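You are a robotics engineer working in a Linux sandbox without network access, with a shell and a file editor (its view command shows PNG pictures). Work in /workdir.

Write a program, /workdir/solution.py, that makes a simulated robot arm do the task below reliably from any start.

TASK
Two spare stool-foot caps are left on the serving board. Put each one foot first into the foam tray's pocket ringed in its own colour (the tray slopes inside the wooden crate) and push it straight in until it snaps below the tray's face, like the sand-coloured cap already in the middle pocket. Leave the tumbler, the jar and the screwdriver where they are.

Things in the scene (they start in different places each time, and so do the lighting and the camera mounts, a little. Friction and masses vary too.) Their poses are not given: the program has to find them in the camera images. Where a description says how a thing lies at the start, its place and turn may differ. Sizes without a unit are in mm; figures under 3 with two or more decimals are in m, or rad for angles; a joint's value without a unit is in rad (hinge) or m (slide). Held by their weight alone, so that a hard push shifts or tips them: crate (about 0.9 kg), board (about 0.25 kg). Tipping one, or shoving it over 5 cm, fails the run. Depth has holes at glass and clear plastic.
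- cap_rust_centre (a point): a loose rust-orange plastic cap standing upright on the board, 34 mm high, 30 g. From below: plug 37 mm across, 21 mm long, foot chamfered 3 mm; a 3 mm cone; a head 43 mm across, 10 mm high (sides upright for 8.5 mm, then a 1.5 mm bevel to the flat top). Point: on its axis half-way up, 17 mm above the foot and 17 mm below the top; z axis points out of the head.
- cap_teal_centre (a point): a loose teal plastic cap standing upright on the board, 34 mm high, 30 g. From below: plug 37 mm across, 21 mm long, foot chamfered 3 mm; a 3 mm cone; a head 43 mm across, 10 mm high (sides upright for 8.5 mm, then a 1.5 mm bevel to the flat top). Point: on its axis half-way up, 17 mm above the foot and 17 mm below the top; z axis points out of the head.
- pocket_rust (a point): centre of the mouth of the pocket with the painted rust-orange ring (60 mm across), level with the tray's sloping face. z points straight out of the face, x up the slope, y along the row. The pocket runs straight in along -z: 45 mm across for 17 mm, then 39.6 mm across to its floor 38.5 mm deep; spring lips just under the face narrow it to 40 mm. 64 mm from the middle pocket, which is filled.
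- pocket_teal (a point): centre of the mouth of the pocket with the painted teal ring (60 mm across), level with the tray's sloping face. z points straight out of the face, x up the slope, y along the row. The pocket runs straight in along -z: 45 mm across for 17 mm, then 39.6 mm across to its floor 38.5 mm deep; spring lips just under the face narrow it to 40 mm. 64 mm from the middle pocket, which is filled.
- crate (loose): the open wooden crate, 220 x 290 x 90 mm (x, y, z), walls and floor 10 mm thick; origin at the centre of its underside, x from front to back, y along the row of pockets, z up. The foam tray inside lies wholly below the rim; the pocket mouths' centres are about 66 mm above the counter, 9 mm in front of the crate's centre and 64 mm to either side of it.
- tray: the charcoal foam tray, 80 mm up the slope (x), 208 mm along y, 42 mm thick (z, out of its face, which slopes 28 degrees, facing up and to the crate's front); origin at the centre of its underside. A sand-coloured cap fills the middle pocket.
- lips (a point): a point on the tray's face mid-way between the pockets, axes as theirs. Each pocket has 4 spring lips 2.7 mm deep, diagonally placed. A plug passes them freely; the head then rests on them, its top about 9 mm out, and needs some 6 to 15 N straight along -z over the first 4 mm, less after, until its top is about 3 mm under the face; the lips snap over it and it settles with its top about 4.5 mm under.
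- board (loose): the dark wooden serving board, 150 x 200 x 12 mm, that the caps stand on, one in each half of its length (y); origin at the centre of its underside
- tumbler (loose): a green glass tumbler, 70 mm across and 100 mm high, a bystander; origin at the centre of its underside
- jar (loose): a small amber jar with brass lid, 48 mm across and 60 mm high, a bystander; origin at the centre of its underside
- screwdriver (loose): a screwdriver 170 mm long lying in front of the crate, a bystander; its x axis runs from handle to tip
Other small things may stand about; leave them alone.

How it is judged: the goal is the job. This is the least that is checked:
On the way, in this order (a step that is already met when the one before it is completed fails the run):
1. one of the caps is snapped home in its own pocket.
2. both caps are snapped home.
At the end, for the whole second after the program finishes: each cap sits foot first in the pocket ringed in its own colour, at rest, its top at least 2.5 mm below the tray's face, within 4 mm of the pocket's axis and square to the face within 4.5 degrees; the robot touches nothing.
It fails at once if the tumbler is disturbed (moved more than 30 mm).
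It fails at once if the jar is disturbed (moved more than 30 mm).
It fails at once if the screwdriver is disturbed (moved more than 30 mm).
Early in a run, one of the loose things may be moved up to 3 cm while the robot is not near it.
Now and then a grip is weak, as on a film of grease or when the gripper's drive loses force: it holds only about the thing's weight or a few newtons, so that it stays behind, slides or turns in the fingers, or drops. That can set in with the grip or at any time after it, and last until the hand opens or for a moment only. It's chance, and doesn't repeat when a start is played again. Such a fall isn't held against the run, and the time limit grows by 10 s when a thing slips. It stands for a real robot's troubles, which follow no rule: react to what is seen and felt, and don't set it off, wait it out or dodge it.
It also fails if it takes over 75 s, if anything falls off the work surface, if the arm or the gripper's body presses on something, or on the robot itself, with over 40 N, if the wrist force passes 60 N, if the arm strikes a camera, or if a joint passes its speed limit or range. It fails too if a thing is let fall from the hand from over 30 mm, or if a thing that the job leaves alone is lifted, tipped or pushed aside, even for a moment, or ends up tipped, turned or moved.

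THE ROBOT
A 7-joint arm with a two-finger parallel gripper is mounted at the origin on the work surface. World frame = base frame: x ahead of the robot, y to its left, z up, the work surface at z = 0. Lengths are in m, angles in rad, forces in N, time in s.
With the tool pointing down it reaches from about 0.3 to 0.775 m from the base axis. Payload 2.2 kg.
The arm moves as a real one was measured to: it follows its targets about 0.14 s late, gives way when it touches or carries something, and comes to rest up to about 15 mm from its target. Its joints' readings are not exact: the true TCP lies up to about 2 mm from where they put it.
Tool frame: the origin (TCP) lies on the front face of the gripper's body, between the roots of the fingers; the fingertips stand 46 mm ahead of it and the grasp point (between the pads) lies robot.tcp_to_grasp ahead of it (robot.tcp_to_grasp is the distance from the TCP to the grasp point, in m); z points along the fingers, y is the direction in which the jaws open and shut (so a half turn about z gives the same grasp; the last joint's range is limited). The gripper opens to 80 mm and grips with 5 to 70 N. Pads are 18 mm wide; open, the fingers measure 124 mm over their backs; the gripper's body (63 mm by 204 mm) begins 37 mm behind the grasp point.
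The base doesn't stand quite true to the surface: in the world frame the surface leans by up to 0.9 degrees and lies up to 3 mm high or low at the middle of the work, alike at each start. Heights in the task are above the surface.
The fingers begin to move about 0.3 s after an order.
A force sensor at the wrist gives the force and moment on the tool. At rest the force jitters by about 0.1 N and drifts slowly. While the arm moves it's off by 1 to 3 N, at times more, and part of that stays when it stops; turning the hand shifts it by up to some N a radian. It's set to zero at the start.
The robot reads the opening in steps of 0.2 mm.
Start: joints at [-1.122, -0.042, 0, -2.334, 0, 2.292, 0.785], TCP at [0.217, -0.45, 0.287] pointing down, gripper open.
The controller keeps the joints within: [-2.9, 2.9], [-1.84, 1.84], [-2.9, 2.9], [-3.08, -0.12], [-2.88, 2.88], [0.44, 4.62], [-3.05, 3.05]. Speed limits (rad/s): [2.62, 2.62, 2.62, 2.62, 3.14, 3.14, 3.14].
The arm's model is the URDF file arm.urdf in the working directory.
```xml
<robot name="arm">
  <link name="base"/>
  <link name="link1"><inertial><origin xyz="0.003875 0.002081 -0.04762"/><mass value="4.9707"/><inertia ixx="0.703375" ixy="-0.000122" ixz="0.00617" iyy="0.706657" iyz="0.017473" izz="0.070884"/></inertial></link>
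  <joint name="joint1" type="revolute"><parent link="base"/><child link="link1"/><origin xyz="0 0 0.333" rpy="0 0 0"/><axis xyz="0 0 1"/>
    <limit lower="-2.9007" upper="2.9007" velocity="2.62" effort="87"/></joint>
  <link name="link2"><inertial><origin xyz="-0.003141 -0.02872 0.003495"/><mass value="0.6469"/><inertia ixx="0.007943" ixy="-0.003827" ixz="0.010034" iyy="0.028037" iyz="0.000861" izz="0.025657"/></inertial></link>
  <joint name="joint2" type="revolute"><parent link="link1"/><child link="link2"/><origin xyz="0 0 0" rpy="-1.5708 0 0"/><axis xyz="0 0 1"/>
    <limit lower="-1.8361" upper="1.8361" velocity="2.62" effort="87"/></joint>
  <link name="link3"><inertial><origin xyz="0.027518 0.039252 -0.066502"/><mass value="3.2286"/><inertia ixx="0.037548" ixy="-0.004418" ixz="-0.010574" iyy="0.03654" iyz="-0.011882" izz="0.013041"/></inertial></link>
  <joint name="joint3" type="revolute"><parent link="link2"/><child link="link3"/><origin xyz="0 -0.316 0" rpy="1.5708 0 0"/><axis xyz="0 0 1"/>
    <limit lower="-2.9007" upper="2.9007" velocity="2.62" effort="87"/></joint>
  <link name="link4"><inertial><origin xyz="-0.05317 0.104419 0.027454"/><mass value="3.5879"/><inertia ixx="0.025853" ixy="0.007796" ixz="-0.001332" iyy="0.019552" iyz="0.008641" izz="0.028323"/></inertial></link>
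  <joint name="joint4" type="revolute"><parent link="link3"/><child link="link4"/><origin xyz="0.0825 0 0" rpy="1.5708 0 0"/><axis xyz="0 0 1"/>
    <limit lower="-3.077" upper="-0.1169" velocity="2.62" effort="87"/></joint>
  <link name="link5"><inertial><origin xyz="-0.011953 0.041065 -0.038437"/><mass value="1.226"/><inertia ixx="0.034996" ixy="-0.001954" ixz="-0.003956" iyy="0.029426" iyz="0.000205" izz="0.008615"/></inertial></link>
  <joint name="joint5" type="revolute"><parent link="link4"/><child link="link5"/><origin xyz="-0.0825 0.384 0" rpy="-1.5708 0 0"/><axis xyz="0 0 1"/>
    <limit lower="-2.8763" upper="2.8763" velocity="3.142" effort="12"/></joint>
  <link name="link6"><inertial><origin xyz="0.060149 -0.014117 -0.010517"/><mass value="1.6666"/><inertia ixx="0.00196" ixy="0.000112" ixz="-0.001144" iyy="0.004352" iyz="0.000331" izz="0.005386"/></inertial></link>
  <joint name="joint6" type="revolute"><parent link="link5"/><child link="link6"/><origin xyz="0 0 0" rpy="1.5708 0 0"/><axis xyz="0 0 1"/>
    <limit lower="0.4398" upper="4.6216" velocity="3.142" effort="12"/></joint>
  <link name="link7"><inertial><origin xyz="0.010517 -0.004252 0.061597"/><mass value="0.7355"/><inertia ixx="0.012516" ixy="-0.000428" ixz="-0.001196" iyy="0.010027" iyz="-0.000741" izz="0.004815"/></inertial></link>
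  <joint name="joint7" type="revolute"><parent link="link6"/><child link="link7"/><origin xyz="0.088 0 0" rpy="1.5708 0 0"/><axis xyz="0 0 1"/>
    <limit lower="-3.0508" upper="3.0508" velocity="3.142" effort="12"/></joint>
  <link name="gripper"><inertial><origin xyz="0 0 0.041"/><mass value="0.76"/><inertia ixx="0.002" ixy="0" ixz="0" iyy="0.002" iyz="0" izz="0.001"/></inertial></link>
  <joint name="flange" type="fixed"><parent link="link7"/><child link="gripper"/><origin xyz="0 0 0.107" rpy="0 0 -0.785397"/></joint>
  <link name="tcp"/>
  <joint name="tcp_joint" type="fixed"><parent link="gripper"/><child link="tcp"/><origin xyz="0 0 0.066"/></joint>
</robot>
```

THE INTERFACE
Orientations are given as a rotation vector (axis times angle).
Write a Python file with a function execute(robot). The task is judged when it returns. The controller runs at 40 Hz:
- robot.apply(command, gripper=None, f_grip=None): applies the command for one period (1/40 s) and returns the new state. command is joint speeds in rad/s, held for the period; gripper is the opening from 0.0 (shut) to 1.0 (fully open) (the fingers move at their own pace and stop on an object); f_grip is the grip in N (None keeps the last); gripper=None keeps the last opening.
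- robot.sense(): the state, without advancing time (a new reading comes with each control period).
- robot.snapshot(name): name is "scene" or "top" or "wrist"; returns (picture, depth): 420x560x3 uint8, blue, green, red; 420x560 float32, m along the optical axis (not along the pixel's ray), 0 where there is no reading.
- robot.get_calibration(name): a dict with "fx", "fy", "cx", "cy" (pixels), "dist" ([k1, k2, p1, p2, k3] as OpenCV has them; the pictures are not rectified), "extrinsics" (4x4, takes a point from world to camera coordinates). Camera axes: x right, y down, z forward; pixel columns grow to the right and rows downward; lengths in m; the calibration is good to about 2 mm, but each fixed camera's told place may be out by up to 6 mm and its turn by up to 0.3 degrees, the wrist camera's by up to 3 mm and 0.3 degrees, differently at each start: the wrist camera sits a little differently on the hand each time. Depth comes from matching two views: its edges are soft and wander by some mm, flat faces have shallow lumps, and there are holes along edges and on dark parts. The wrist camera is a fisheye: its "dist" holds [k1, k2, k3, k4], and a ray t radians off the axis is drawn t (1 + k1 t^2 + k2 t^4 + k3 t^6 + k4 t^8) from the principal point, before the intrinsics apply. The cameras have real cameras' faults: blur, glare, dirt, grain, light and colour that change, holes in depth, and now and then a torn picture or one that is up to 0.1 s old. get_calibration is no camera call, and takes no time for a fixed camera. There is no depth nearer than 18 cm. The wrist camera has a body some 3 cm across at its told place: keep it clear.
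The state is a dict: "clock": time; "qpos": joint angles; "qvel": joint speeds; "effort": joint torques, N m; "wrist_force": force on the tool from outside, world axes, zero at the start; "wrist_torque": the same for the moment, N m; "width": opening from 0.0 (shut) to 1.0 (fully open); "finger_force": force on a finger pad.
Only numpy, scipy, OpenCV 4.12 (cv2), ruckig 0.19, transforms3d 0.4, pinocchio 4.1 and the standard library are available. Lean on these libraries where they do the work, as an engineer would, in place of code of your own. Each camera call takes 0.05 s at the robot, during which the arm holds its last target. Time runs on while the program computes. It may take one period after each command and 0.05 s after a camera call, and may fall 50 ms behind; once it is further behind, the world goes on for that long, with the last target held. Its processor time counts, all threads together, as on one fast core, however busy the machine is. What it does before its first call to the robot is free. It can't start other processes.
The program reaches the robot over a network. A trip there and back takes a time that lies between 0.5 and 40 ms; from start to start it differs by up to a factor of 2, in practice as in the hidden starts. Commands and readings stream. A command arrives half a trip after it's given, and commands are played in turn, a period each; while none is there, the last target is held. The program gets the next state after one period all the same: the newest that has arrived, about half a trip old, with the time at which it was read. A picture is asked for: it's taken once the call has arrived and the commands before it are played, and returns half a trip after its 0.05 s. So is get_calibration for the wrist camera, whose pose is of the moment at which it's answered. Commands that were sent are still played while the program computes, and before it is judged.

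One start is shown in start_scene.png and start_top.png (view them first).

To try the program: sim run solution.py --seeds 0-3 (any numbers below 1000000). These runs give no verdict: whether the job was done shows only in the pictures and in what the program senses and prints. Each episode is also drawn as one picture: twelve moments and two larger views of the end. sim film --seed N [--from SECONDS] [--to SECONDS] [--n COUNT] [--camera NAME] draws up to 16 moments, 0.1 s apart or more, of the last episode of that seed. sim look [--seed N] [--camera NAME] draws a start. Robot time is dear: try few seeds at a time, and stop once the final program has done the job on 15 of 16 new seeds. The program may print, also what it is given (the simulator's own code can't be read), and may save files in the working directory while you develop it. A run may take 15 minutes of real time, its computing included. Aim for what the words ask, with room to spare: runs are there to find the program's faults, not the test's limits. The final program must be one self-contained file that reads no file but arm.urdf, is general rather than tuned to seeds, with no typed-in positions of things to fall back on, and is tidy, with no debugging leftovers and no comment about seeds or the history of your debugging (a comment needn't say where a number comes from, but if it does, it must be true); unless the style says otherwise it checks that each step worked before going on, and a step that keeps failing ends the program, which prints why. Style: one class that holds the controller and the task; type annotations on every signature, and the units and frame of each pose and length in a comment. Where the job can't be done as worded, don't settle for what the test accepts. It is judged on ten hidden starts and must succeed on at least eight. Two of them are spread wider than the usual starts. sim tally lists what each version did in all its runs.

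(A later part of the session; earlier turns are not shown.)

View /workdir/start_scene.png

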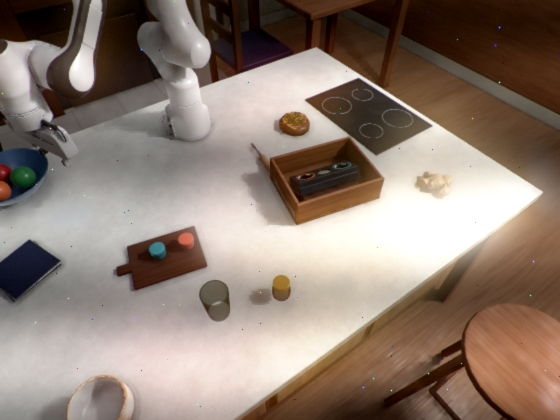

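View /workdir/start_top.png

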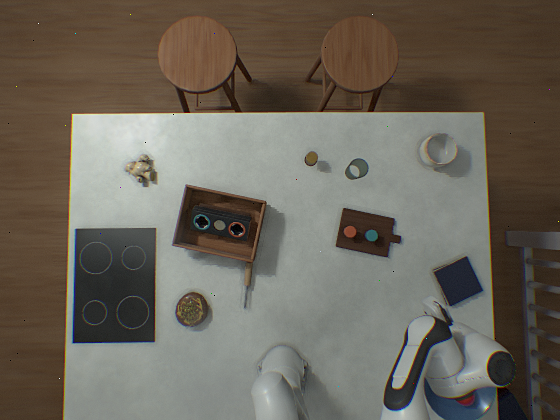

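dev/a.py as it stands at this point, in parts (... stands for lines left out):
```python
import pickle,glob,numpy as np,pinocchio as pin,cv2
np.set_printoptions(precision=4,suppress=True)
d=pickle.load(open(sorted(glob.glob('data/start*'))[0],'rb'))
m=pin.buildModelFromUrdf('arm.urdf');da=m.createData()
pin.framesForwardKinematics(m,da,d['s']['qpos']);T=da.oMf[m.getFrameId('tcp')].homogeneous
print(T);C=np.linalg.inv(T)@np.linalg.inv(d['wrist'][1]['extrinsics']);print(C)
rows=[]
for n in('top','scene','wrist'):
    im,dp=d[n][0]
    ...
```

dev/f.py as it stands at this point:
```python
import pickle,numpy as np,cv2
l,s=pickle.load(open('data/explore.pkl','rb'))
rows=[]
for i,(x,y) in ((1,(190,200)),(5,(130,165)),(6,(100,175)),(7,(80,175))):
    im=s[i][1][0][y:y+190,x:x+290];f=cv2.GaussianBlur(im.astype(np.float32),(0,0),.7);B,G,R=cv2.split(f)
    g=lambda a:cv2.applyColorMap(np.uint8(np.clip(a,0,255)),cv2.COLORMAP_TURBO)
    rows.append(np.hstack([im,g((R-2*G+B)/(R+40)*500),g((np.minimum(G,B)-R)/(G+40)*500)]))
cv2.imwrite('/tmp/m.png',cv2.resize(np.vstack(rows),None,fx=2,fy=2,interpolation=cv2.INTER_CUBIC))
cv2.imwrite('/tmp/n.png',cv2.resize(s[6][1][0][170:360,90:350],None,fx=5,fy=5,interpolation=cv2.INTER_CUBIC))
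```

```bash
cd /workdir; cat > solution.py <<'E'
"""Put the two stool-foot caps into the tray pockets of their colours and snap them home.

The top camera finds things roughly.  The wrist camera then fits the outlines of the cap
and of the painted rings, so that its own mounting error cancels between the two.  A cap
is held by its head, slid into its pocket, let go, and pushed home with the shut fingers.

Units are m, rad, N and s unless a comment says otherwise.  A pose is a 4x4 matrix that
takes points from a thing's own frame to the frame named in its comment.  The frames:
  world  the robot's base: x ahead, y left, z up
  tool   at the TCP: z along the fingers, y along the jaws, x towards the wrist camera
  cap    at the centre of the cap's top: z out of the head
  tray   on the tray's face between the pockets: z out of it, x up the slope, y along the row
  crate  at the centre of the crate's underside: x to its back, z up
"""
from __future__ import annotations

from itertools import product
from types import SimpleNamespace
from typing import Any, Callable, Sequence

import cv2
import numpy as np
import pinocchio as pin
import ruckig
from numpy.typing import ArrayLike
from scipy.optimize import least_squares
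from scipy.spatial.transform import Rotation

Array = np.ndarray
View = SimpleNamespace  # a picture with its calibration; see CapFitter.look

# The cap (m, cap frame); its head and plug as circles of (radius, z).
CAP_HEIGHT = 0.034
CAP_RADIUS = 0.0215
CAP_TOP_RADIUS = 0.020
HEAD_CIRCLES = ((CAP_TOP_RADIUS, 0.0), (CAP_RADIUS, -0.0015), (CAP_RADIUS, -0.010), (0.0185, -0.013))
PLUG_CIRCLES = ((0.0185, -0.010), (0.0185, -0.031), (0.0155, -CAP_HEIGHT))
HEAD_MIDDLE = (0.0, 0.0, -0.0055)
CAP_MIDDLE = (0.0, 0.0, -0.015)
CAP_FOOT = (0.0, 0.0, -CAP_HEIGHT)
LYING_TILT = np.radians(82.0)  # from the vertical, of the axis of a cap that lies on its side
MIN_TINT = {"rust": 0.14, "teal": 0.10}  # least tint() of a cap
EDGE_TINT = {"rust": 0.72, "teal": 0.5}  # share of its tint() at which a cap's blob ends

# The crate, tray and board (m; heights are above the counter).
CRATE_HALF = np.array([0.110, 0.145])
CRATE_WALL = 0.010
CRATE_HEIGHT = 0.090
TRAY_HALF = np.array([0.040, 0.104])
TRAY_CENTRE = (-0.009, 0.0, 0.066)  # crate frame
TRAY_SLOPE = np.radians(28.0)
POCKET_PITCH = 0.064
RING_RADII = (0.024, 0.030)
RESTING_TOP = 0.009  # tray z of the top of a cap that rests on the lips
BOARD_HEIGHT = 0.012
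TUMBLER_HEIGHT = 0.100

# The hand (m, tool frame); its parts as boxes of (centre, half sizes).
FINGERTIP = 0.046
PAD_HALF_WIDTH = 0.009
FULL_OPENING = 0.080
PICK_OPENING = 0.064
RELEASE_OPENING = 0.056
HAND_BOXES = np.array([
    [(0.0, 0.040, 0.036), (0.010, 0.008, 0.010)],  # fingertips, at PICK_OPENING
    [(0.0, -0.040, 0.036), (0.010, 0.008, 0.010)],
    [(0.0, 0.0, 0.013), (0.011, 0.054, 0.013)],  # finger roots
    [(0.0, 0.0, -0.033), (0.0315, 0.102, 0.033)],  # body
    [(0.080, 0.018, -0.046), (0.017, 0.017, 0.017)],  # camera
    [(0.0, 0.0, -0.150), (0.060, 0.060, 0.085)],  # wrist
])

# How the job is done.
GRIP_FORCE = 40.0  # N
GRIP_DEPTH = 0.009  # m, of the fingertips below the cap's top
TRAVEL_HEIGHT = 0.215  # m, of the TCP above the counter: a held cap clears crate and tumbler
TRAY_STANDOFF = 0.145  # m, tray z of the TCP from which both rings show beside a held cap
PUSH_TILT = np.radians(12.0)  # of the hand; square to the tray, its body would meet the crate's rim
PUSH_FORCE = 22.0  # N
TOUCH_FORCE = 7.0  # N
GOOD_FIT = 0.6  # share of an outline that must lie on edges in the picture
ATTEMPTS = 5  # pick-ups for one cap

# The arm's servo as identified from its torque readings: a spring and a damper at each
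# joint (N m/rad, N m s/rad) and at the flange (N/m, N s/m, then as for the joints).
PERIOD = 1 / 40
JOINT_SPRING = np.diag([40.0, 30.0, 50.0, 25.0, 35.0, 25.0, 10.0])
JOINT_DAMPER = np.diag([4.0, 6.0, 5.0, 5.0, 3.0, 2.0, 1.0])
FLANGE_SPRING = np.diag([400.0] * 3 + [15.0] * 3)
FLANGE_DAMPER = np.diag([37.0] * 3 + [2.0] * 3)
JOINT_FRICTION = np.array([0.76, 1.26, 0.65, 0.65, 0.96, 0.42, 0.35])  # N m, the part fed forward

UP = np.array([0.0, 0.0, 1.0])
CORNERS = np.array(list(product((-1.0, 1.0), repeat=3)))


# ---------------------------------------------------------------- geometry

def make_pose(position: ArrayLike = (0, 0, 0), yaw: float = 0, pitch: float = 0, roll: float = 0) -> Array:
    """The pose at `position` (m), turned about z, then the new y, then the new x."""
    pose = np.eye(4)
    pose[:3, :3] = pin.rpy.rpyToMatrix(float(roll), float(pitch), float(yaw))
    pose[:3, 3] = position
    return pose


def transform(pose: Array, points: ArrayLike) -> Array:
    """Take points (m) from the pose's own frame to its parent frame."""
    return np.asarray(points) @ pose[:3, :3].T + pose[:3, 3]


def anchored(pose: Array, point: ArrayLike, place: ArrayLike) -> Array:
    """`pose`, shifted so that `point` (m, own frame) lies at `place` (m, parent frame)."""
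    return make_pose(np.asarray(place) - transform(pose, point)) @ pose


def pose_error(goal: Array, pose: Array) -> Array:
    """The shift (m) and rotation vector from `pose` to `goal`, in their parent frame."""
    return np.r_[goal[:3, 3] - pose[:3, 3], pin.log3(goal[:3, :3] @ pose[:3, :3].T)]


def displaced(pose: Array, change: Array) -> Array:
    """`pose`, changed by a shift (m) and a rotation vector in its parent frame."""
    result = np.eye(4)
    result[:3, :3] = pin.exp3(change[3:]) @ pose[:3, :3]
    result[:3, 3] = pose[:3, 3] + change[:3]
    return result


def angle_between(a: Array, b: Array) -> float:
    """The angle between two unit vectors."""
    return float(np.arccos(np.clip(a @ b, -1.0, 1.0)))


def circle(radius: float, z: float = 0.0, count: int = 48) -> Array:
    """Points (m) on a circle about the z axis."""
    turn = np.linspace(0.0, 2 * np.pi, count, endpoint=False)
    return np.c_[radius * np.cos(turn), radius * np.sin(turn), np.full(count, z)]


def sheet(half: ArrayLike, step: float) -> Array:
    """A grid of points (m) in the plane z = 0, out to +-`half`, indexed by x and then y."""
    x, y = np.meshgrid(*(np.arange(-h, h + step / 2, step) for h in half), indexing="ij")
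    return np.dstack([x, y, np.zeros_like(x)])


TRAY_IN_CRATE = make_pose(TRAY_CENTRE, pitch=-TRAY_SLOPE)  # pose of the tray, crate frame
CAP_PARTS = [np.vstack([circle(*c) for c in part]) for part in (HEAD_CIRCLES, PLUG_CIRCLES)]  # m, cap frame


def crate_points(tray: Array) -> Array:
    """Points (m, world) on the crate's walls and on the face of the tray at pose `tray` (world)."""
    grid = sheet(CRATE_HALF, CRATE_WALL).reshape(-1, 3)
    wall = grid[(abs(grid[:, :2]) > CRATE_HALF - 1.5 * CRATE_WALL).any(axis=1)]
    walls = np.vstack([wall + UP * (CRATE_HEIGHT - drop) for drop in (0.0, 0.02, 0.04)])
    face = sheet(TRAY_HALF, 0.008).reshape(-1, 3)
    return transform(tray, np.vstack([transform(np.linalg.inv(TRAY_IN_CRATE), walls), face]))


# ------------------------------------------------------------------ vision

def project(view: View, points: Array) -> Array:
    """The pixels at which the wrist camera draws points (m, world)."""
    local = transform(view.extrinsics, points.reshape(-1, 3))
    flat = local[:, None, :2] / np.maximum(local[:, None, 2:], 1e-3)
    return cv2.fisheye.distortPoints(flat, view.matrix, view.dist).reshape(*points.shape[:-1], 2)


def rays(view: View, pixels: ArrayLike) -> Array:
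    """The rays (world axes) through pixels, each 1 m long along the optical axis."""
    undistort = cv2.fisheye.undistortPoints if view.fisheye else cv2.undistortPoints
    flat = undistort(np.array(pixels, float).reshape(-1, 1, 2), view.matrix, view.dist)[:, 0]
    return np.c_[flat, np.ones(len(flat))] @ view.extrinsics[:3, :3]


def sample(view: View, pixels: Array) -> Array:
    """The colours at a 2-D array of pixels."""
    return cv2.remap(view.image, pixels.astype(np.float32), None, cv2.INTER_LINEAR,
                     borderMode=cv2.BORDER_REPLICATE)


def tint(colours: Array, colour: str) -> Array:
    """How rust or teal each colour is, nearly whatever its brightness; 0 for grey."""
    blue, green, red = np.moveaxis(colours, -1, 0)
    if colour == "rust":
        return (red - green - abs(green - blue)) / (red + 40)
    return (np.minimum(green, blue) - red) / (green + 40)


def paint(colours: Array) -> Array:
    """Brightness plus colourfulness: a ring stands out from the foam by it, even in glare."""
    return 2 * colours.max(axis=-1) - colours.min(axis=-1)


def find_edges(view: View, pixels: Array, normals: Array, reach: float,
               score: Callable[[Array], Array]) -> tuple[Array, Array]:
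    """Along each normal, within `reach` pixels, the sharpest edge over which `score` falls.

    Returns the edges' pixels and which of them are clear enough to use.
    """
    margin = 5  # samples, half a pixel apart
    steps = np.arange(-2 * reach - margin, 2 * reach + margin + 1) / 2
    colours = sample(view, pixels[:, None] + steps[:, None] * normals[:, None])
    scores = score(colours)
    fall = np.maximum(scores[:, :-2 * margin] - scores[:, 2 * margin:], 0.0)
    sharpness = np.linalg.norm(np.gradient(colours, axis=1), axis=-1)[:, margin:-margin]
    strength = sharpness * fall ** 2
    rows, best = np.arange(len(pixels)), strength[:, 1:-1].argmax(axis=1) + 1
    before, peak, after = (strength[rows, best + k] for k in (-1, 0, 1))
    between = np.clip(0.5 * (after - before) / np.maximum(2 * peak - before - after, 1e-9), -1, 1)
    clear = fall[rows, best] > 0.2 * np.percentile(fall[rows, best], 75)
    return pixels + (steps[best + margin] + between / 2)[:, None] * normals, clear


def fit_outline(view: View, guess: Array, spread: ArrayLike, reaches: Sequence[float],
                outline: Callable[[Array], tuple[Array, Array]],
                score: Callable[[Array], Array]) -> tuple[Array, float]:
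    """Fit a thing's pose (world) to the picture; also return the share of its outline on edges.

    `spread` is how far off the pose `guess` (world) may be: m along, then rad about, the world's
    axes.  `outline` gives, for a pose, points (m, own frame) and their normals in the picture.
    """
    spread, change, pose, share = np.asarray(spread), np.zeros(6), guess, 0.0
    for reach in reaches:
        points, normals = outline(pose)
        if len(points) < 12:
            return guess, 0.0
        edges, clear = find_edges(view, project(view, transform(pose, points)), normals, reach, score)
        if clear.sum() < 12:
            return guess, 0.0

        def misses(x: Array) -> Array:
            drawn = project(view, transform(displaced(guess, x * spread), points))
            return ((drawn - edges) * normals).sum(axis=1)[clear]

        def residuals(x: Array) -> Array:
            miss = misses(x)
            return np.r_[np.sign(miss) * np.sqrt(np.log1p((miss / (0.25 * reach)) ** 2)), x]

        change = least_squares(residuals, change, method="lm", ftol=1e-3, max_nfev=70).x
        pose = displaced(guess, change * spread)
        share = float((abs(misses(change)) < 1.0).sum() / len(points))
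    return pose, share


def cap_hulls(view: View, cap: Array) -> list[tuple[Array, Array]]:
    """The silhouettes of the head and plug at pose `cap` (world): pixels and points (m, cap frame)."""
    hulls = []
    for points in CAP_PARTS:
        pixels = project(view, transform(cap, points)).astype(np.float32)
        order = cv2.convexHull(pixels, returnPoints=False)[:, 0]
        hulls.append((pixels[order], points[order]))
    return hulls


def cap_outline(view: View, cap: Array) -> tuple[Array, Array]:
    """Points (m, cap frame) on the silhouette at pose `cap` (world), and their outward normals."""
    hulls, points, normals = cap_hulls(view, cap), [], []
    for (pixels, corners), (other, _) in zip(hulls, hulls[::-1]):
        sides = np.roll(pixels, -1, axis=0) - pixels
        lengths = np.linalg.norm(sides, axis=1)
        at = np.interp(np.linspace(0, lengths.sum(), 64, endpoint=False),
                       np.r_[0, np.cumsum(lengths)], np.arange(len(pixels) + 1))
        side, part = at.astype(int), (at % 1)[:, None]
        shows = [cv2.pointPolygonTest(other, tuple(p), True) < -1.0 for p in pixels[side] + part * sides[side]]
        points.append((corners[side] + part * (np.roll(corners, -1, axis=0) - corners)[side])[shows])
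        normals.append((sides[side, ::-1] * (1, -1) / lengths[side, None])[shows])
    return np.vstack(points), np.vstack(normals)


def cap_overlap(view: View, cap: Array, mask: Array) -> float:
    """Intersection over union of a blob and the silhouette of a cap at pose `cap` (world)."""
    drawn = np.zeros_like(mask)
    for pixels, _ in cap_hulls(view, cap):
        cv2.fillConvexPoly(drawn, np.int32(pixels * 16), 1, shift=4)
    return cv2.countNonZero(drawn & mask) / cv2.countNonZero(drawn | mask)


def fit_cap(view: View, colour: str, guess: Array, spread: ArrayLike, held: bool = False) -> tuple[Array, float]:
    """fit_outline for a cap near pose `guess` (world); if `held`, the pads hide its sides."""
    def outline(cap: Array) -> tuple[Array, Array]:
        points, normals = cap_outline(view, cap)
        if not held:
            return points, normals
        _, y, z = transform(np.linalg.inv(view.tool) @ cap, points).T  # m, tool frame
        shows = (abs(y) < 0.016) | (z > FINGERTIP + 0.008)
        return points[shows], normals[shows]

    cap, share = fit_outline(view, guess, spread, (12, 6, 3, 3), outline, lambda c: tint(c, colour))
    inside = sample(view, project(view, transform(cap, circle(0.012, CAP_MIDDLE[2])))[None])
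    return cap, share if np.median(tint(inside, colour)) > MIN_TINT[colour] else 0.0


def fit_loose_cap(view: View, colour: str, mask: Array, middle: Array) -> tuple[Array, float]:
    """fit_cap for a blob near `middle` (m, world), whether it stands, lies or is upside down."""
    def resting(yaw: float, tilt: float) -> Array:
        return anchored(make_pose(yaw=yaw, pitch=tilt), CAP_MIDDLE, middle)

    lying = sorted((resting(yaw, LYING_TILT) for yaw in np.radians(np.arange(0, 360, 20))),
                   key=lambda cap: -cap_overlap(view, cap, mask))
    fits = [fit_cap(view, colour, resting(0, tilt), [0.01] * 3 + [0.01] * 3) for tilt in (0, np.pi)]
    if fits[0][1] > max(0.85, fits[1][1]):
        return fits[0]
    fits += [fit_cap(view, colour, cap, [0.01] * 3 + [0.03, 0.03, 0.3]) for cap in lying[:5]]
    return max(fits, key=lambda fit: fit[1] + cap_overlap(view, fit[0], mask))


def fit_tray(view: View, guess: Array) -> tuple[Array, float]:
    """fit_outline for the two rings of a tray within some 4 cm of pose `guess` (world)."""
    step = 0.0015  # m, tray frame
    centres = np.array([(0, side * POCKET_PITCH, 0) for side in (-1, 1)])  # m, tray frame
    face = paint(sample(view, project(view, transform(guess, sheet((0.081, 0.144), step)))))
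    radius = np.linalg.norm(sheet((0.036, 0.099), step)[:, :, None] - centres, axis=-1).min(axis=-1)
    off_ring = abs(radius - np.mean(RING_RADII))
    ring, beside = off_ring < 0.003, (off_ring > 0.004) & (off_ring < 0.009)
    match = cv2.matchTemplate(face, np.float32(ring / ring.sum() - beside / beside.sum()), cv2.TM_CCORR)
    shift = (np.array(np.unravel_index(match.argmax(), match.shape)) - (np.array(match.shape) - 1) / 2) * step

    points = np.vstack([centre + circle(r) for centre in centres for r in RING_RADII])
    outward = np.vstack([circle(r) for _ in centres for r in (-0.001, 0.001)])

    def outline(tray: Array) -> tuple[Array, Array]:
        along = (project(view, transform(tray, points + np.cross(UP, outward)))
                 - project(view, transform(tray, points)))
        return points, along[:, ::-1] * (-1, 1) / np.linalg.norm(along, axis=1, keepdims=True)

    spread = [0.015] * 3 + [0.004, 0.004, 0.06]
    return fit_outline(view, guess @ make_pose((*shift, 0)), spread, (10, 6, 3, 3), outline, paint)


def pocket_sides(view: View, tray: Array) -> dict[str, int]:
    """For each colour, the sign of its pocket's y in the tray at pose `tray` (world)."""
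    rings = np.array([circle(np.mean(RING_RADII)) + (0, side * POCKET_PITCH, 0) for side in (-1, 1)])
    colours = sample(view, project(view, transform(tray, rings)))
    redness = (colours[..., 2] - colours[..., 0]).mean(axis=1)
    rust = 1 if redness[1] > redness[0] else -1
    return {"rust": rust, "teal": -rust}


def cap_depth(view: View, colour: str, pocket: Array) -> float | None:
    """How far (m) a cap's top lies below the mouth at pose `pocket` (world); None if it is empty.

    Seen from aside, the top's far edge draws back from the ring as the cap sinks.  A cap
    that stands out gives a negative number, though not its true height.
    """
    eye = transform(np.linalg.inv(pocket), view.eye)  # m, pocket frame
    turns = np.arctan2(-eye[1], -eye[0]) + np.linspace(-0.3, 0.3, 9)
    radii = np.arange(0.0, 0.028, 0.00025)  # m
    fan = radii[:, None] * np.c_[np.cos(turns), np.sin(turns), np.zeros(9)][:, None]
    profile = np.median(tint(sample(view, project(view, transform(pocket, fan))), colour), axis=0)
    level = np.median(profile[radii < 0.012])
    if level < 0.6 * MIN_TINT[colour]:
        return None
    edge = radii[(profile < 0.5 * level) & (radii > 0.012)].min(initial=radii[-1])
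    return float((CAP_TOP_RADIUS - edge) * eye[2] / (np.hypot(*eye[:2]) + edge))


def fit_counter(points: Array) -> Array:
    """The counter among points (m, world), as (a, b, c) of the plane z = a x + b y + c."""
    terms, plane = np.c_[points[:, :2], np.ones(len(points))], np.zeros(3)
    for band in (0.03, 0.01, 0.005):
        near = abs(points[:, 2] - terms @ plane) < band
        plane = np.linalg.lstsq(terms[near], points[near, 2], rcond=None)[0]
    return plane


def find_crate(points: Array, heights: Array) -> Array | None:
    """The crate's pose (world, z left at 0) from pictures of points (m, world) and their heights (m)."""
    tall = np.uint8((heights > 0.6 * CRATE_HEIGHT) & (heights < 1.25 * CRATE_HEIGHT))
    count, labels = cv2.connectedComponents(cv2.dilate(tall, np.ones((5, 5), np.uint8)))
    everything, rim = points[tall > 0], CRATE_HALF - CRATE_WALL / 2

    def off_rim(x: Array, cloud: Array) -> Array:
        local = (cloud - (x[0], x[1], 0)) @ make_pose(yaw=x[2])[:3, :3]
        return (abs(local[:, :2]) - rim).max(axis=1)

    best, most = None, 200  # points on the rim
    for label in range(1, count):
        cloud = points[(labels == label) & (tall > 0)]
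        if len(cloud) < 150:
            continue
        centre, (length, width), degrees = cv2.minAreaRect(np.float32(cloud[:, :2]))
        x = np.r_[centre, np.radians(degrees + 90 * (length > width))]
        near = everything[abs(off_rim(x, everything)) < 0.03]
        if len(near) < most:
            continue
        x = least_squares(off_rim, x, loss="cauchy", f_scale=0.006, args=(near,)).x
        on_rim = int((abs(off_rim(x, everything)) < 0.007).sum() - (abs(off_rim(x, everything) - 0.02) < 0.007).sum())
        if on_rim > most:
            best, most = x, on_rim
    if best is None:
        return None
    crate = make_pose((*best[:2], 0), best[2])
    local = transform(np.linalg.inv(crate), points)
    on_tray = (abs(local[..., :2] - TRAY_CENTRE[:2]) < 0.7 * TRAY_HALF).all(axis=-1) & (heights > 0.04)
    rises = np.polyfit(local[on_tray, 0], heights[on_tray], 1)[0] > 0 if on_tray.sum() > 50 else None
    return None if rises is None else crate @ make_pose(yaw=0 if rises else np.pi)


class CapFitter:
    """The arm's controller and the task."""

    def __init__(self, robot: Any) -> None:
        cv2.setNumThreads(1)
        self.robot = robot
        self.model = pin.buildModelFromUrdf("arm.urdf")
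        self.data = self.model.createData()
        self.tcp_frame = self.model.getFrameId("tcp")
        self.flange_frame = self.model.getFrameId("gripper")

        self.state = robot.sense()
        self.home = np.array(self.state["qpos"])  # rad; here the arm hides nothing from above
        self.target = self.home.copy()  # rad, the servo's own target: the sum of all commands
        self.wanted = [(self.home, np.zeros(7))] * 2  # joints (rad) and speeds of the last two periods
        self.trim = np.zeros(7)  # N m, the integral term
        self.opening = FULL_OPENING  # m, ordered

        self.counter = np.zeros(3)  # see fit_counter
        self.clutter = np.zeros((0, 3))  # m, world: points on the things to be left alone
        self.tray = np.eye(4)  # pose of the tray, world
        self.sides: dict[str, int] = {}  # see pocket_sides
        self.loose: dict[str, Array] = {}  # m, world: middles of the caps still to be put in
        self.stands: dict[str, Array] = {}  # m, world: where each cap's foot first stood
        self.held = np.eye(4)  # pose of the held cap, tool frame

    # -------------------------------------------------------- controller

    def forward(self, joints: Array) -> Array:
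        """The tool's pose (world) at these joint angles."""
        pin.framesForwardKinematics(self.model, self.data, joints)
        return self.data.oMf[self.tcp_frame].homogeneous.copy()

    def jacobian(self, joints: Array, frame: int) -> Array:
        """A frame's Jacobian, in world axes."""
        return pin.computeFrameJacobian(self.model, self.data, joints, frame, pin.LOCAL_WORLD_ALIGNED)

    def tool(self) -> Array:
        """The tool's pose (world) as the joints read."""
        return self.forward(self.state["qpos"])

    def wanted_tool(self) -> Array:
        """The pose (world) that the tool is being held at."""
        return self.forward(self.wanted[-1][0])

    def inverse(self, goal: Array, joints: Array) -> Array:
        """Joint angles near `joints` for the nearby tool pose `goal` (world); the elbow drifts upright."""
        for _ in range(2):
            error = pose_error(goal, self.forward(joints))
            jacobian = self.jacobian(joints, self.tcp_frame)
            drift = np.zeros(7)
            drift[2] = -4.0 * joints[2] * np.linalg.norm(error[:3])
            joints = joints + drift + jacobian.T @ np.linalg.solve(
                jacobian @ jacobian.T + 1e-4 * np.eye(6), error - jacobian @ drift)
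        return joints

    def trace(self, goal: Array, joints: Array) -> Array | None:
        """Joint angles along the straight way from `joints` to tool pose `goal` (world), if in range."""
        start, path = self.forward(joints), [joints]
        change = pose_error(goal, start)
        for part in np.linspace(0, 1, 21)[1:]:
            path.append(self.inverse(displaced(start, part * change), path[-1]))
        path = np.array(path)
        room = np.minimum(path - self.model.lowerPositionLimit, self.model.upperPositionLimit - path)
        arrives = np.linalg.norm(pose_error(goal, self.forward(path[-1]))) < 0.001
        return path if arrives and room[1:].min() > 0.08 else None

    def step(self, pose: Array, integrate: bool = True) -> None:
        """Steer the tool to `pose` (world) for one period.

        The arm's servo is a soft spring, so its target is set ahead of the wanted joints
        by whatever makes that spring give the torque that is needed.
        """
        (due, due_speed), (last, last_speed) = self.wanted
        joints = self.inverse(pose, last)
        speed = (joints - last) / PERIOD
        self.wanted = [(last, last_speed), (joints, speed)]
        error, speed_error = due - self.state["qpos"], due_speed - self.state["qvel"]

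        jacobian = self.jacobian(joints, self.flange_frame)
        spring = JOINT_SPRING + jacobian.T @ FLANGE_SPRING @ jacobian
        damper = JOINT_DAMPER + jacobian.T @ FLANGE_DAMPER @ jacobian
        if integrate and abs(speed).max() < 0.3:
            self.trim = np.clip(self.trim + 3.0 * PERIOD * spring @ error, -2 * JOINT_FRICTION, 2 * JOINT_FRICTION)
        torque = (pin.crba(self.model, self.data, joints) @ np.clip((speed - last_speed) / PERIOD, -6, 6)
                  + damper @ (speed + 0.7 * speed_error) + 1.5 * spring @ error + self.trim
                  + JOINT_FRICTION * np.tanh(speed / 0.01 + error / 0.0007))

        limit = 0.8 * self.model.velocityLimit
        command = np.clip((joints + np.linalg.solve(spring, torque) - self.target) / PERIOD, -limit, limit)
        self.target += command * PERIOD
        self.state = self.robot.apply(command, gripper=self.opening / FULL_OPENING, f_grip=GRIP_FORCE)

    def relax(self) -> None:
        """Stop pressing: from now on hold the arm where it is."""
        self.wanted = [(np.array(self.state["qpos"]), np.zeros(7))] * 2

    def line(self, goal: Array, speed: float) -> list[Array]:
        """Tool poses (world), one a period, straight to pose `goal` (world) at up to `speed` (m/s)."""
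        path = self.trace(goal, self.wanted[-1][0])
        if path is None:
            raise RuntimeError(f"the arm cannot reach {np.round(goal[:3, 3], 3)}")
        start = self.wanted_tool()
        change = pose_error(goal, start)
        length = np.linalg.norm(change[:3]) + 1e-4  # m
        swing = abs(np.diff(path, axis=0)).max() * (len(path) - 1) + 1e-4  # rad, at the steepest rate
        order, profile = ruckig.InputParameter(1), ruckig.Trajectory(1)
        order.current_position, order.target_position = [0.0], [1.0]
        order.max_velocity = [min(speed / length, 1.3 / swing)]
        order.max_acceleration = [min(0.9 / length, 3.5 / swing)]
        order.max_jerk = [6 * order.max_acceleration[0]]
        ruckig.Ruckig(1).calculate(order, profile)
        times = np.minimum(np.arange(PERIOD, profile.duration + PERIOD, PERIOD), profile.duration)
        return [displaced(start, profile.at_time(t)[0][0] * change) for t in times]

    def move(self, goal: Array, speed: float = 0.45) -> None:
        """Move through free space to tool pose `goal` (world) at up to `speed` (m/s)."""
        rest = np.array(self.state["wrist_force"])
        for pose in self.line(goal, speed):
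            self.step(pose)
            if np.linalg.norm(self.state["wrist_force"] - rest) > 30.0:
                raise RuntimeError("the hand ran into something")

    def travel(self, goal: Array) -> None:
        """Move to tool pose `goal` (world) by way of a height that clears everything."""
        start = self.wanted_tool()
        change = pose_error(goal, start)
        if np.linalg.norm(change[:2]) > 0.06 or np.linalg.norm(change[3:]) > 0.3:
            for pose in (start, goal):
                if self.height(pose[:3, 3]) < TRAVEL_HEIGHT - 0.04:
                    self.move(self.raised(pose))
        self.move(goal)

    def settle(self, tolerance: float = 0.003) -> Array:
        """Come to rest within `tolerance` (m) of the wanted pose; return the force (N, world) at rest."""
        goal, forces, calm = self.wanted_tool(), [], 0
        while calm < 5 and len(forces) < 40:
            self.step(goal)
            forces.append(self.state["wrist_force"])
            miss = np.linalg.norm(transform(goal, UP * FINGERTIP) - transform(self.tool(), UP * FINGERTIP))
            speed = np.linalg.norm(self.jacobian(self.state["qpos"], self.tcp_frame)[:3] @ self.state["qvel"])
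            calm = calm + 1 if miss < tolerance and speed < 0.006 else 0
        return np.mean(forces[-5:], axis=0)

    def slide(self, goal: Array, speed: float, force: float) -> bool:
        """Feel the way to tool pose `goal` (world) at `speed` (m/s), yielding a little sideways.

        Returns True if a `force` (N) against the motion ended it early.
        """
        rest = self.settle(0.0008)
        ahead = goal[:3, 3] - self.wanted_tool()[:3, 3]
        ahead /= np.linalg.norm(ahead)
        give, pressed = np.zeros(3), 0  # m, world; periods
        for pose in self.line(goal, speed) + [goal] * 6:
            felt = self.state["wrist_force"] - rest
            sideways = felt - ahead * (felt @ ahead)
            excess = sideways * max(0.0, 1 - 2.0 / (np.linalg.norm(sideways) + 1e-9))
            give = np.clip(give + 0.003 * PERIOD * excess, -0.003, 0.003)
            pressed = pressed + 1 if -felt @ ahead > force else 0
            if pressed == 3:
                self.relax()
                return True
            self.step(make_pose(give) @ pose, integrate=np.linalg.norm(felt) < 2.5)
        return False

    def set_jaws(self, opening: float) -> None:
        """Order an opening (m) and wait until the fingers get there or stop on something."""
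        self.opening, pose, gaps = opening, self.wanted_tool(), []
        while len(gaps) < 80 and abs(self.gap() - opening) > 0.002:
            self.step(pose, integrate=False)
            gaps.append(self.gap())
            if len(gaps) > 20 and np.ptp(gaps[-5:]) < 0.0003:
                break

    def gap(self) -> float:
        """The distance (m) between the pads."""
        return self.state["width"] * FULL_OPENING

    def withdraw(self, distance: float) -> None:
        """Draw the hand back along its fingers by `distance` (m)."""
        self.move(self.wanted_tool() @ make_pose(-UP * distance), 0.25)

    # -------------------------------------------------------- perception

    def height(self, points: Array) -> Array:
        """The heights (m) of points (m, world) above the counter."""
        return points[..., 2] - points[..., :2] @ self.counter[:2] - self.counter[2]

    def raised(self, pose: Array) -> Array:
        """The tool pose (world) at travel height straight above or below `pose` (world)."""
        return make_pose(UP * (TRAVEL_HEIGHT - self.height(pose[:3, 3]))) @ pose

    def at_height(self, view: View, pixels: ArrayLike, height: float) -> Array:
        """The points (m, world) that these pixels show if they lie `height` (m) above the counter."""
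        directions, above = rays(view, pixels), self.height(view.eye)
        descent = np.maximum(above - self.height(view.eye + directions), 1e-3)
        return view.eye + directions * ((above - height) / descent)[:, None]

    def look(self, camera: str = "wrist") -> View:
        """Take a picture at rest.  `eye` is the camera's place (m, world), `tool` the tool's pose (world)."""
        self.settle()
        picture, depth = self.robot.snapshot(camera)
        lens = self.robot.get_calibration(camera)
        self.state = self.robot.sense()
        extrinsics = np.array(lens["extrinsics"])
        return View(image=cv2.GaussianBlur(np.float32(picture), (0, 0), 0.7), depth=depth,
                    matrix=np.array([[lens["fx"], 0, lens["cx"]], [0, lens["fy"], lens["cy"]], [0, 0, 1]]),
                    dist=np.array(lens["dist"]), fisheye=camera == "wrist", extrinsics=extrinsics,
                    eye=np.linalg.inv(extrinsics)[:3, 3], tool=self.tool())

    def spot_cap(self, view: View, colour: str, near: Array | None = None) -> tuple[Array, Array] | None:
        """The mask and middle (m, world) of the likeliest cap, if asked close to `near` (m, world)."""
        tints = tint(view.image, colour)
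        brush = cv2.getStructuringElement(cv2.MORPH_ELLIPSE, (17, 17) if view.fisheye else (5, 5))
        solid = cv2.morphologyEx(cv2.blur(tints, (3, 3)), cv2.MORPH_OPEN, brush)
        unseen = solid.copy()
        for _ in range(12):
            _, peak, _, (column, row) = cv2.minMaxLoc(unseen)
            if peak < 0.7 * MIN_TINT[colour]:
                break
            labels = cv2.connectedComponents(np.uint8(solid > EDGE_TINT[colour] * peak))[1]
            mask = np.uint8(labels == labels[row, column])
            unseen[cv2.dilate(mask, brush) > 0] = 0
            pixels = cv2.findNonZero(mask)[:, 0]
            pixels = pixels[::1 + len(pixels) // 1000]
            depths = view.depth[pixels[:, 1], pixels[:, 0]]
            surface = (view.eye + rays(view, pixels) * depths[:, None])[depths > 0]
            top = np.median(self.height(surface)) if len(surface) > 0.3 * len(pixels) else BOARD_HEIGHT + CAP_HEIGHT
            spots = self.at_height(view, pixels, top + CAP_MIDDLE[2])
            middle, (narrow, wide) = spots.mean(axis=0), sorted(cv2.minAreaRect(np.float32(spots[:, :2]))[1])
            if (0.02 < top < 0.11 and narrow > 0.028 and wide < 0.068 and 0.25 < np.hypot(*middle[:2]) < 0.85
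                    and (near is None or np.linalg.norm(middle - near) < 0.10)):
                return mask, middle
        return None

    def survey(self, colours: Sequence[str]) -> None:
        """From above, find the counter, the crate, the caps of these colours and the things to avoid."""
        for _ in range(5):
            view = self.look("top")
            pixels = np.indices(view.depth.shape)[::-1].transpose(1, 2, 0)
            points = view.eye + rays(view, pixels).reshape(view.image.shape) * view.depth[..., None]
            self.counter = fit_counter(points[view.depth > 0][::11])
            heights = self.height(points)
            crate = find_crate(points, heights)
            caps = {colour: self.spot_cap(view, colour) for colour in colours}
            missing = [f"the {c} cap" for c in colours if caps[c] is None] + ["the crate"] * (crate is None)
            if not missing:
                break
        else:
            raise RuntimeError("cannot find " + " or ".join(missing))
        crate[2, 3] -= self.height(crate[:3, 3])
        self.tray = crate @ TRAY_IN_CRATE
        self.loose.update({colour: middle for colour, (_, middle) in caps.items()})

        # Glass has no depth: count each wide hole as filled up to the tumbler's height.
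        holes = cv2.morphologyEx(np.uint8(view.depth == 0), cv2.MORPH_OPEN, np.ones((6, 6), np.uint8)) > 0
        standing = cv2.erode(np.uint8((heights > 0.022) & (heights < 0.2)), np.ones((2, 2), np.uint8)) > 0
        glass = [self.at_height(view, pixels[holes], TUMBLER_HEIGHT * k) for k in (0.3, 0.65, 1.0) if holes.any()]
        clutter = np.vstack([points[standing], *glass])[::2]
        keep = (abs(transform(np.linalg.inv(crate), clutter)[:, :2]) > CRATE_HALF + 0.012).any(axis=1)
        for middle in self.loose.values():
            keep &= np.linalg.norm(clutter[:, :2] - middle[:2], axis=1) > 0.038
        self.clutter = clutter[keep]

    def survey_again(self, colours: Sequence[str]) -> None:
        """Move the arm out of the top camera's way and survey."""
        self.travel(self.forward(self.home))
        self.survey(colours)

    def locate_cap(self, colour: str) -> Array | None:
        """Look at a loose cap from close by; its pose (world), or None if it is not to be seen there."""
        for _ in range(3):
            middle = self.loose[colour]
            self.travel(make_pose(middle + UP * 0.155, yaw=np.arctan2(middle[1], middle[0]) / 2, roll=np.pi))
            view = self.look()
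            spotted = self.spot_cap(view, colour, middle)
            if spotted is not None:
                cap, share = fit_loose_cap(view, colour, *spotted)
                self.loose[colour] = spotted[1]
                if share > GOOD_FIT and np.linalg.norm((spotted[1] - middle)[:2]) < 0.02:
                    return cap
        return None

    def locate_tray(self, view: View) -> bool:
        """Bring the tray's pose and its colours up to date from a wrist picture, if it shows there."""
        tray, share = fit_tray(view, self.tray)
        if share > GOOD_FIT:
            self.tray, self.sides = tray, self.sides or pocket_sides(view, tray)
        return share > GOOD_FIT

    def pocket(self, colour: str) -> Array:
        """The pose (world) of a pocket's mouth, axes as the tray's; the middle one until colours are known."""
        return self.tray @ make_pose((0, self.sides.get(colour, 0) * POCKET_PITCH, 0))

    def gripping(self) -> bool:
        """Whether the fingers have stopped on something as wide as a cap."""
        return 0.030 < self.gap() < 0.050

    def measure_hold(self, colour: str, view: View | None = None) -> bool:
        """Bring the cap's pose in the hand up to date; False if it is not seen between the pads."""
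        for _ in range(2):
            if not self.gripping():
                break
            view = view or self.look()
            pivot = transform(self.held, HEAD_MIDDLE)  # m, tool frame
            fits = []
            for turn, slip in product((0.0, -0.45, 0.45), (0.0, 0.006)):
                guess = view.tool @ anchored(make_pose(pitch=turn) @ self.held, HEAD_MIDDLE, pivot + UP * slip)
                fits.append(fit_cap(view, colour, guess, [0.003] * 3 + [0.15 if fits else 0.02] * 3, held=True))
                if fits[0][1] > 0.8:
                    break
            cap, share = max(fits, key=lambda fit: fit[1] + 0.1 * (fit is fits[0]))
            if share > GOOD_FIT:
                self.held = np.linalg.inv(view.tool) @ cap
                return True
            view = None
        return False

    def held_straight(self) -> bool:
        """Whether the cap points along the fingers, with enough of its head between the pads."""
        x, _, z = self.held[:3, 3]  # m, tool frame
        return angle_between(self.held[:3, 2], -UP) < np.radians(9) and abs(x) < 0.007 and z < FINGERTIP - 0.003

    # ---------------------------------------------------------- planning

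    def choose(self, colour: str, options: list[tuple[float, Array]]) -> Array | None:
        """Of (cost, tool pose in world) options, the cheapest and roomiest that the arm can reach."""
        others = [middle + circle(CAP_RADIUS, z, 16) for name, middle in self.loose.items()
                  if name != colour for z in (0.0, 0.015)]
        points = np.vstack([self.clutter, crate_points(self.tray), *others])
        points = points[np.linalg.norm(points - options[0][1][:3, 3], axis=1) < 0.25]
        centres, halves = HAND_BOXES[:, :1], HAND_BOXES[:, 1:]
        ranked = []
        for cost, pose in options:
            if angle_between(pose[:3, 2], -UP) > np.radians(52):
                continue
            outside = np.maximum(abs(transform(np.linalg.inv(pose), points) - centres) - halves, 0.0)
            room = np.sqrt((outside ** 2).sum(axis=-1).min(axis=1, initial=0.06 ** 2))  # m, for each box
            lowest = self.height(transform(pose, centres + halves * CORNERS)).min(axis=1)
            if room.min() > 0.002 and lowest[:2].min() > 0.003 and lowest[2:].min() > BOARD_HEIGHT + 0.003:
                turn = np.linalg.norm(pose_error(pose, self.wanted_tool())[3:])
                ranked.append((cost + 0.3 * turn + (0.01 / room).sum(), pose))
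        for _, pose in sorted(ranked, key=lambda option: option[0]):
            above = self.trace(self.raised(pose), self.wanted[-1][0])
            if above is not None and self.trace(make_pose(-UP * 0.01) @ pose, above[-1]) is not None:
                return pose
        return None

    def plan_grasp(self, colour: str, cap: Array) -> Array | None:
        """A tool pose (world) that grips the head of the cap at pose `cap` (world), if possible end-on."""
        axis = cap[:3, 2]
        level = make_pose(transform(cap, HEAD_MIDDLE), np.arctan2(axis[1], axis[0]), angle_between(axis, UP))
        lying = abs(axis[2]) < 0.5
        options = []
        for spin, slant in product((0, 180) if lying else range(0, 360, 10),
                                   (0, 35, -35, 42, -42, 49, -49, 65, -65, 82, -82, 135, -135)):
            reach = FINGERTIP - GRIP_DEPTH - HEAD_MIDDLE[2] if slant == 0 else self.robot.tcp_to_grasp + 0.002
            turn = make_pose(yaw=np.radians(spin), pitch=np.radians(slant), roll=np.pi)
            options.append((abs(slant) / 10, level @ turn @ make_pose(-UP * reach)))
        grasp = self.choose(colour, [option for option in options if option[0] == 0])
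        return self.choose(colour, options) if grasp is None else grasp

    def plan_set_down(self, colour: str) -> Array | None:
        """A tool pose (world) that rests the held cap where it first stood: upright, or else lying."""
        stand, axis, options = self.stands[colour], self.held[:3, 2], []
        slant = np.arctan2(axis[0], -axis[2])  # of the cap in the hand, about the jaws' direction
        for tilt, yaw in product((0.0, np.pi / 2, -np.pi / 2), np.radians(np.arange(0, 360, 15))):
            pose = make_pose(yaw=yaw, pitch=tilt - slant, roll=np.pi)
            middle = stand + UP * (CAP_RADIUS if tilt else CAP_HEIGHT + CAP_MIDDLE[2])
            # A lying cap is easiest to pick up again with its head towards the robot.
            cost = 10 + 2 * (pose[:2, :3] @ axis) @ stand[:2] if tilt else 0.0
            options.append((cost, anchored(pose, transform(self.held, CAP_MIDDLE), middle)))
        return self.choose(colour, options)

    # -------------------------------------------------------------- task

    def pick(self, colour: str) -> bool:
        """Find a cap, grip its head and lift it just clear; True if it came along."""
        self.opening = PICK_OPENING
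        cap = self.locate_cap(colour)  # pose, world
        if cap is None:
            self.survey_again([colour])
            cap = self.locate_cap(colour)
        if cap is None:
            return self.failed(f"cannot make out how the {colour} cap lies")
        grasp = self.plan_grasp(colour, cap)  # tool pose, world
        if grasp is None:
            raise RuntimeError(f"there is no room to grip the {colour} cap where it lies")

        hover = make_pose(UP * 0.04) @ grasp
        if np.linalg.norm(pose_error(hover, self.wanted_tool())[3:]) > 0.6:
            self.move(self.raised(hover))
        self.move(hover)
        closer, share = fit_cap(self.look(), colour, cap, [0.003] * 3 + [0.005] * 3)
        if share < GOOD_FIT:
            return self.failed(f"the {colour} cap is no longer as it was seen")
        self.stands.setdefault(colour, transform(closer, CAP_FOOT))
        grasp = make_pose(closer[:3, 3] - cap[:3, 3]) @ grasp
        self.set_jaws(PICK_OPENING)
        self.move(make_pose(UP * 0.02) @ grasp)
        if self.slide(grasp, 0.05, TOUCH_FORCE):
            self.move(hover)
            return self.failed(f"the fingers met something beside the {colour} cap")

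        self.set_jaws(0.0)
        self.held = np.linalg.inv(self.tool()) @ closer
        gripped = self.held[:3, 3]  # m, tool frame
        self.move(make_pose(UP * 0.015) @ self.wanted_tool(), 0.1)
        if self.measure_hold(colour) and np.linalg.norm((self.held[:3, 3] - gripped)[::2]) < 0.005:
            return True
        self.let_go(grasp)
        return self.failed(f"the {colour} cap did not come up with the fingers")

    def let_go(self, pose: Array) -> None:
        """Lower what is held until it stands or the tool is at `pose` (world); open and rise."""
        if self.gripping():
            self.slide(pose, 0.03, 0.5 * TOUCH_FORCE)
        self.set_jaws(PICK_OPENING)
        self.move(make_pose(UP * 0.06) @ self.wanted_tool(), 0.25)

    def set_down(self, colour: str) -> None:
        """Put a cap that is held askew back on the board, to be gripped afresh."""
        print(f"the {colour} cap is held askew: setting it down")
        self.move(self.raised(self.wanted_tool()))
        for clearance in (0.03, 0.008):  # m; the cap may turn further on the way, so plan twice
            pose = self.plan_set_down(colour)
            if pose is None:
                raise RuntimeError(f"there is no room to set the {colour} cap down")
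            self.travel(make_pose(UP * clearance) @ pose)
            self.measure_hold(colour)
        self.loose[colour] = transform(pose @ self.held, CAP_MIDDLE)
        self.let_go(make_pose(-UP * 0.004) @ pose)

    def facing(self, colour: str, distance: float) -> Array:
        """The tool pose (world) square to the tray, with the TCP `distance` (m) out from a pocket."""
        return self.pocket(colour) @ make_pose(UP * distance, roll=np.pi)

    def face_tray(self, colour: str) -> View:
        """Go before a pocket and locate the tray; return the picture that showed it."""
        for attempt in range(4):
            if attempt == 2:
                self.survey_again([])
            self.travel(self.facing(colour, TRAY_STANDOFF + 0.04 * (attempt % 2)))
            view = self.look()
            if self.locate_tray(view):
                return view
        raise RuntimeError("cannot make out the tray's rings")

    def insert(self, colour: str) -> bool:
        """Slide the held cap into its pocket down to the lips and let go; True if it is seen in there."""
        for _ in range(4):
            view = self.face_tray(colour)
            if self.gripping() and np.linalg.norm((self.facing(colour, TRAY_STANDOFF) - view.tool)[:3, 3]) > 0.02:
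                view = self.face_tray(colour)
            if not (self.measure_hold(colour, view) and self.held_straight()):
                break
            pocket, foot = self.pocket(colour), transform(self.held, CAP_FOOT)  # pose, world; m, tool frame
            mouth = anchored(self.facing(colour, 0.0), foot, pocket[:3, 3])  # tool pose, world
            stroke = min(CAP_HEIGHT - RESTING_TOP, foot[2] - FINGERTIP - 0.003)  # m; the fingertips stay clear
            self.move(mouth @ make_pose(-UP * 0.008), 0.2)
            if self.gripping():
                self.slide(mouth @ make_pose(UP * stroke), 0.03, TOUCH_FORCE)
            sunk = -transform(np.linalg.inv(pocket) @ self.tool(), foot)[2]  # m
            if sunk > 0.014 or not self.gripping():
                self.set_jaws(RELEASE_OPENING)
                self.move(self.facing(colour, 0.105), 0.25)
                self.opening = 0.0
                return self.measure_depth(colour) is not None or self.failed(f"the {colour} cap missed its pocket")
            print(f"the {colour} cap caught at the pocket's mouth")
            self.withdraw(0.03)
        if not self.gripping():
            return self.failed(f"the {colour} cap slipped out of the fingers")
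        self.set_down(colour)
        return False

    def measure_depth(self, colour: str) -> float | None:
        """Look at a pocket from where the hand is; see cap_depth."""
        for _ in range(3):
            view = self.look()
            if self.locate_tray(view):
                break
        return cap_depth(view, colour, self.pocket(colour))

    def push_home(self, colour: str) -> bool:
        """Push a cap in along its pocket's axis with the shut fingers; True once it is seen to stay down."""
        edge = (PAD_HALF_WIDTH - 0.002, 0.0, FINGERTIP)  # m, tool frame: where the leaning fingertips touch
        for extra in (0.0, 4.0, 8.0):  # N
            pocket = self.pocket(colour)
            leaning = pocket @ make_pose(pitch=TRAY_SLOPE - PUSH_TILT, roll=np.pi)
            before, beyond = (anchored(leaning, edge, transform(pocket, UP * z)) for z in (0.026, -0.035))
            self.opening = 0.0
            self.move(before, 0.2)
            self.set_jaws(0.0)
            stopped = self.slide(beyond, 0.025, PUSH_FORCE + extra)
            reached = -transform(np.linalg.inv(pocket) @ self.tool(), edge)[2]  # m, below the face
            self.move(before, 0.2)
            self.move(self.facing(colour, 0.105), 0.25)
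            depth = self.measure_depth(colour)
            if depth is None:
                return self.failed(f"the {colour} cap came out of its pocket")
            if stopped and reached > 0.0 and depth > 0.003:
                print(f"the {colour} cap is home, its top about {1000 * depth:.1f} mm below the face")
                return True
            print(f"the {colour} cap has not snapped in")
        return False

    @staticmethod
    def failed(reason: str) -> bool:
        """Say why a step failed, and return False for it."""
        print(reason)
        return False

    def fit(self, colour: str) -> None:
        """Take one cap from wherever it is to the bottom of its pocket."""
        for _ in range(ATTEMPTS):
            if not self.pick(colour):
                continue
            if not self.held_straight():
                self.set_down(colour)
            elif self.insert(colour) and self.push_home(colour):
                del self.loose[colour]
                return
        raise RuntimeError(f"the {colour} cap is not home after {ATTEMPTS} attempts")

    def run(self) -> None:
        """Do the job, the cap nearer the crate first, or print why it cannot be done."""
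        try:
            self.survey(list(MIN_TINT))
            for colour in sorted(self.loose, key=lambda c: np.linalg.norm(self.loose[c] - self.tray[:3, 3])):
                self.fit(colour)
            print("done: both caps are home")
        except RuntimeError as reason:
            print(f"stopped: {reason}")
            self.relax()
            self.settle()


def execute(robot: Any) -> None:
    """Entry point."""
    CapFitter(robot).run()
E
sed -i '/^from scipy.spatial.transform/d' solution.py
cat > dev/vis.py <<'E'
import sys;sys.path.insert(0,'/workdir')
import pickle,glob,time,numpy as np,cv2,solution as S
np.set_printoptions(precision=4,suppress=True,linewidth=160)
class R:
    tcp_to_grasp=.0374
    def set(s,shot,cal,st):s.shot,s.cal,s.st=shot,cal,st
    def sense(s):return s.st
    def snapshot(s,n):return s.shot
    def get_calibration(s,n):return s.cal
def mk(st):
    r=R();r.st=st;c=S.CapFitter(r);c.settle=lambda *a:None;return r,c
if __name__=='__main__':
    d=pickle.load(open(sorted(glob.glob('data/start*'))[0],'rb'));r,c=mk(d['s']);r.set(*d['top'],d['s'])
    t=time.time();c.survey(['rust','teal']);print(time.time()-t,c.tray,c.loose,c.clutter.shape)
    l,s=pickle.load(open('data/explore.pkl','rb'))
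    for name,*x in s:
        r.set(*x);v=c.look();t=time.time();print(name,(np.linalg.inv(v.tool)@np.linalg.inv(v.extrinsics))[:3,3])
        if name in('high','low','grasp'):
            for col in('teal','rust'):
                sp=c.spot_cap(v,col,c.loose[col])
                if sp is None:print('  none');continue
                cap,sh=S.fit_loose_cap(v,col,*sp);print('  ',col,sp[1],cap[:3,3],cap[:3,2],sh)
            c.held=np.linalg.inv(v.tool)@cap
        else:
            print('  ',c.measure_hold('rust',v),c.held[:3,3],c.held[:3,2],S.transform(c.held,S.CAP_FOOT))
            cap,sh=S.fit_cap(v,'rust',v.tool@c.held,[.003]*3+[.15]*3,True);h=np.linalg.inv(v.tool)@cap;print('   free',sh,h[:3,3],h[:3,2],S.transform(h,S.CAP_FOOT))
        if name in('far','mid','near'):
            T,sh=S.fit_tray(v,c.tray);print('  tray',T[:3,3],T[:3,1],T[:3,2],sh,S.pocket_sides(v,T))
        print('  t',time.time()-t)
E
OMP_NUM_THREADS=1 python3 dev/vis.py
```

```text
0.15210390090942383 [[ 0.8289  0.3446 -0.4407  0.6097]
 [-0.3043  0.9387  0.1618  0.2478]
 [ 0.4695  0.      0.8829  0.064 ]
 [ 0.      0.      0.      1.    ]] {'rust': array([ 0.5988, -0.1668,  0.0289]), 'teal': array([ 0.5965, -0.2834,  0.0326])} (3694, 3)
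high [ 0.0798  0.0183 -0.0458]
   teal [ 0.5883 -0.2854  0.0333] [ 0.5893 -0.2841  0.0459] [ 0.0033 -0.0011  1.    ] 0.953125
   rust [ 0.5887 -0.1632  0.0328] [ 0.5907 -0.1634  0.045 ] [-0.0002 -0.0009  1.    ] 0.9591836734693877
  t 0.09025359153747559
low [ 0.0798  0.0183 -0.0458]
   teal [ 0.5877 -0.2865  0.0331] [ 0.5893 -0.2848  0.0474] [ 0.001  -0.0001  1.    ] 1.0
   rust [ 0.5875 -0.1643  0.0322] [ 0.5905 -0.164   0.0467] [0.0034 0.0055 1.    ] 0.9264705882352942
  t 0.08698797225952148
grasp [ 0.0798  0.0183 -0.0458]
  none
   rust [ 0.587  -0.1637  0.0322] [ 0.5905 -0.1643  0.0472] [0.0017 0.0071 1.    ] 0.8888888888888888
  t 0.057253360748291016
held [ 0.0798  0.0183 -0.0458]
   True [-0.0044  0.0006  0.0372] [ 0.005  -0.0056 -1.    ] [-0.0046  0.0008  0.0712]
   free 1.0 [-0.0039  0.0011  0.0372] [ 0.0246  0.011  -0.9996] [-0.0047  0.0007  0.0712]
  t 0.027513504028320312
lift [ 0.0798  0.0183 -0.0458]
   True [-0.0056  0.0005  0.0385] [-0.0015 -0.0072 -1.    ] [-0.0056  0.0008  0.0725]
   free 0.9111111111111111 [-0.0065 -0.0004  0.0385] [-0.0399 -0.0414 -0.9983] [-0.0051  0.001   0.0724]
  t 0.02780008316040039
far [ 0.0798  0.0183 -0.0458]
   True [-0.0052  0.0007  0.038 ] [-0.0117 -0.0043 -0.9999] [-0.0048  0.0008  0.072 ]
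   free 0.9333333333333333 [-0.0056  0.0006  0.0379] [-0.0303 -0.008  -0.9995] [-0.0046  0.0009  0.0719]
  tray [0.6039 0.2331 0.0622] [ 0.3276  0.9448 -0.0036] [-0.4434  0.1571  0.8825] 0.8020833333333334 {'rust': -1, 'teal': 1}
  t 0.053475141525268555
mid [ 0.0798  0.0183 -0.0458]
   True [0.0011 0.0049 0.0339] [ 0.155   0.1287 -0.9795] [-0.0042  0.0005  0.0672]
   free 0.6326530612244898 [0.0026 0.0053 0.032 ] [ 0.1684  0.1303 -0.9771] [-0.0032  0.0009  0.0652]
  tray [0.6037 0.2329 0.0634] [ 0.3274  0.9449 -0.0056] [-0.443   0.1588  0.8824] 0.6979166666666666 {'rust': -1, 'teal': 1}
  t 0.183577299118042
near [ 0.0798  0.0183 -0.0458]
   True [-0.0001  0.0045  0.0347] [ 0.1154  0.1205 -0.986 ] [-0.0041  0.0004  0.0682]
   free 0.6888888888888889 [-0.001   0.0045  0.0344] [ 0.0767  0.1208 -0.9897] [-0.0036  0.0004  0.0681]
  tray [0.6037 0.2326 0.0638] [ 0.327  0.945 -0.006] [-0.4437  0.1591  0.8819] 0.5885416666666666 {'rust': -1, 'teal': 1}
  t 0.1685798168182373
```

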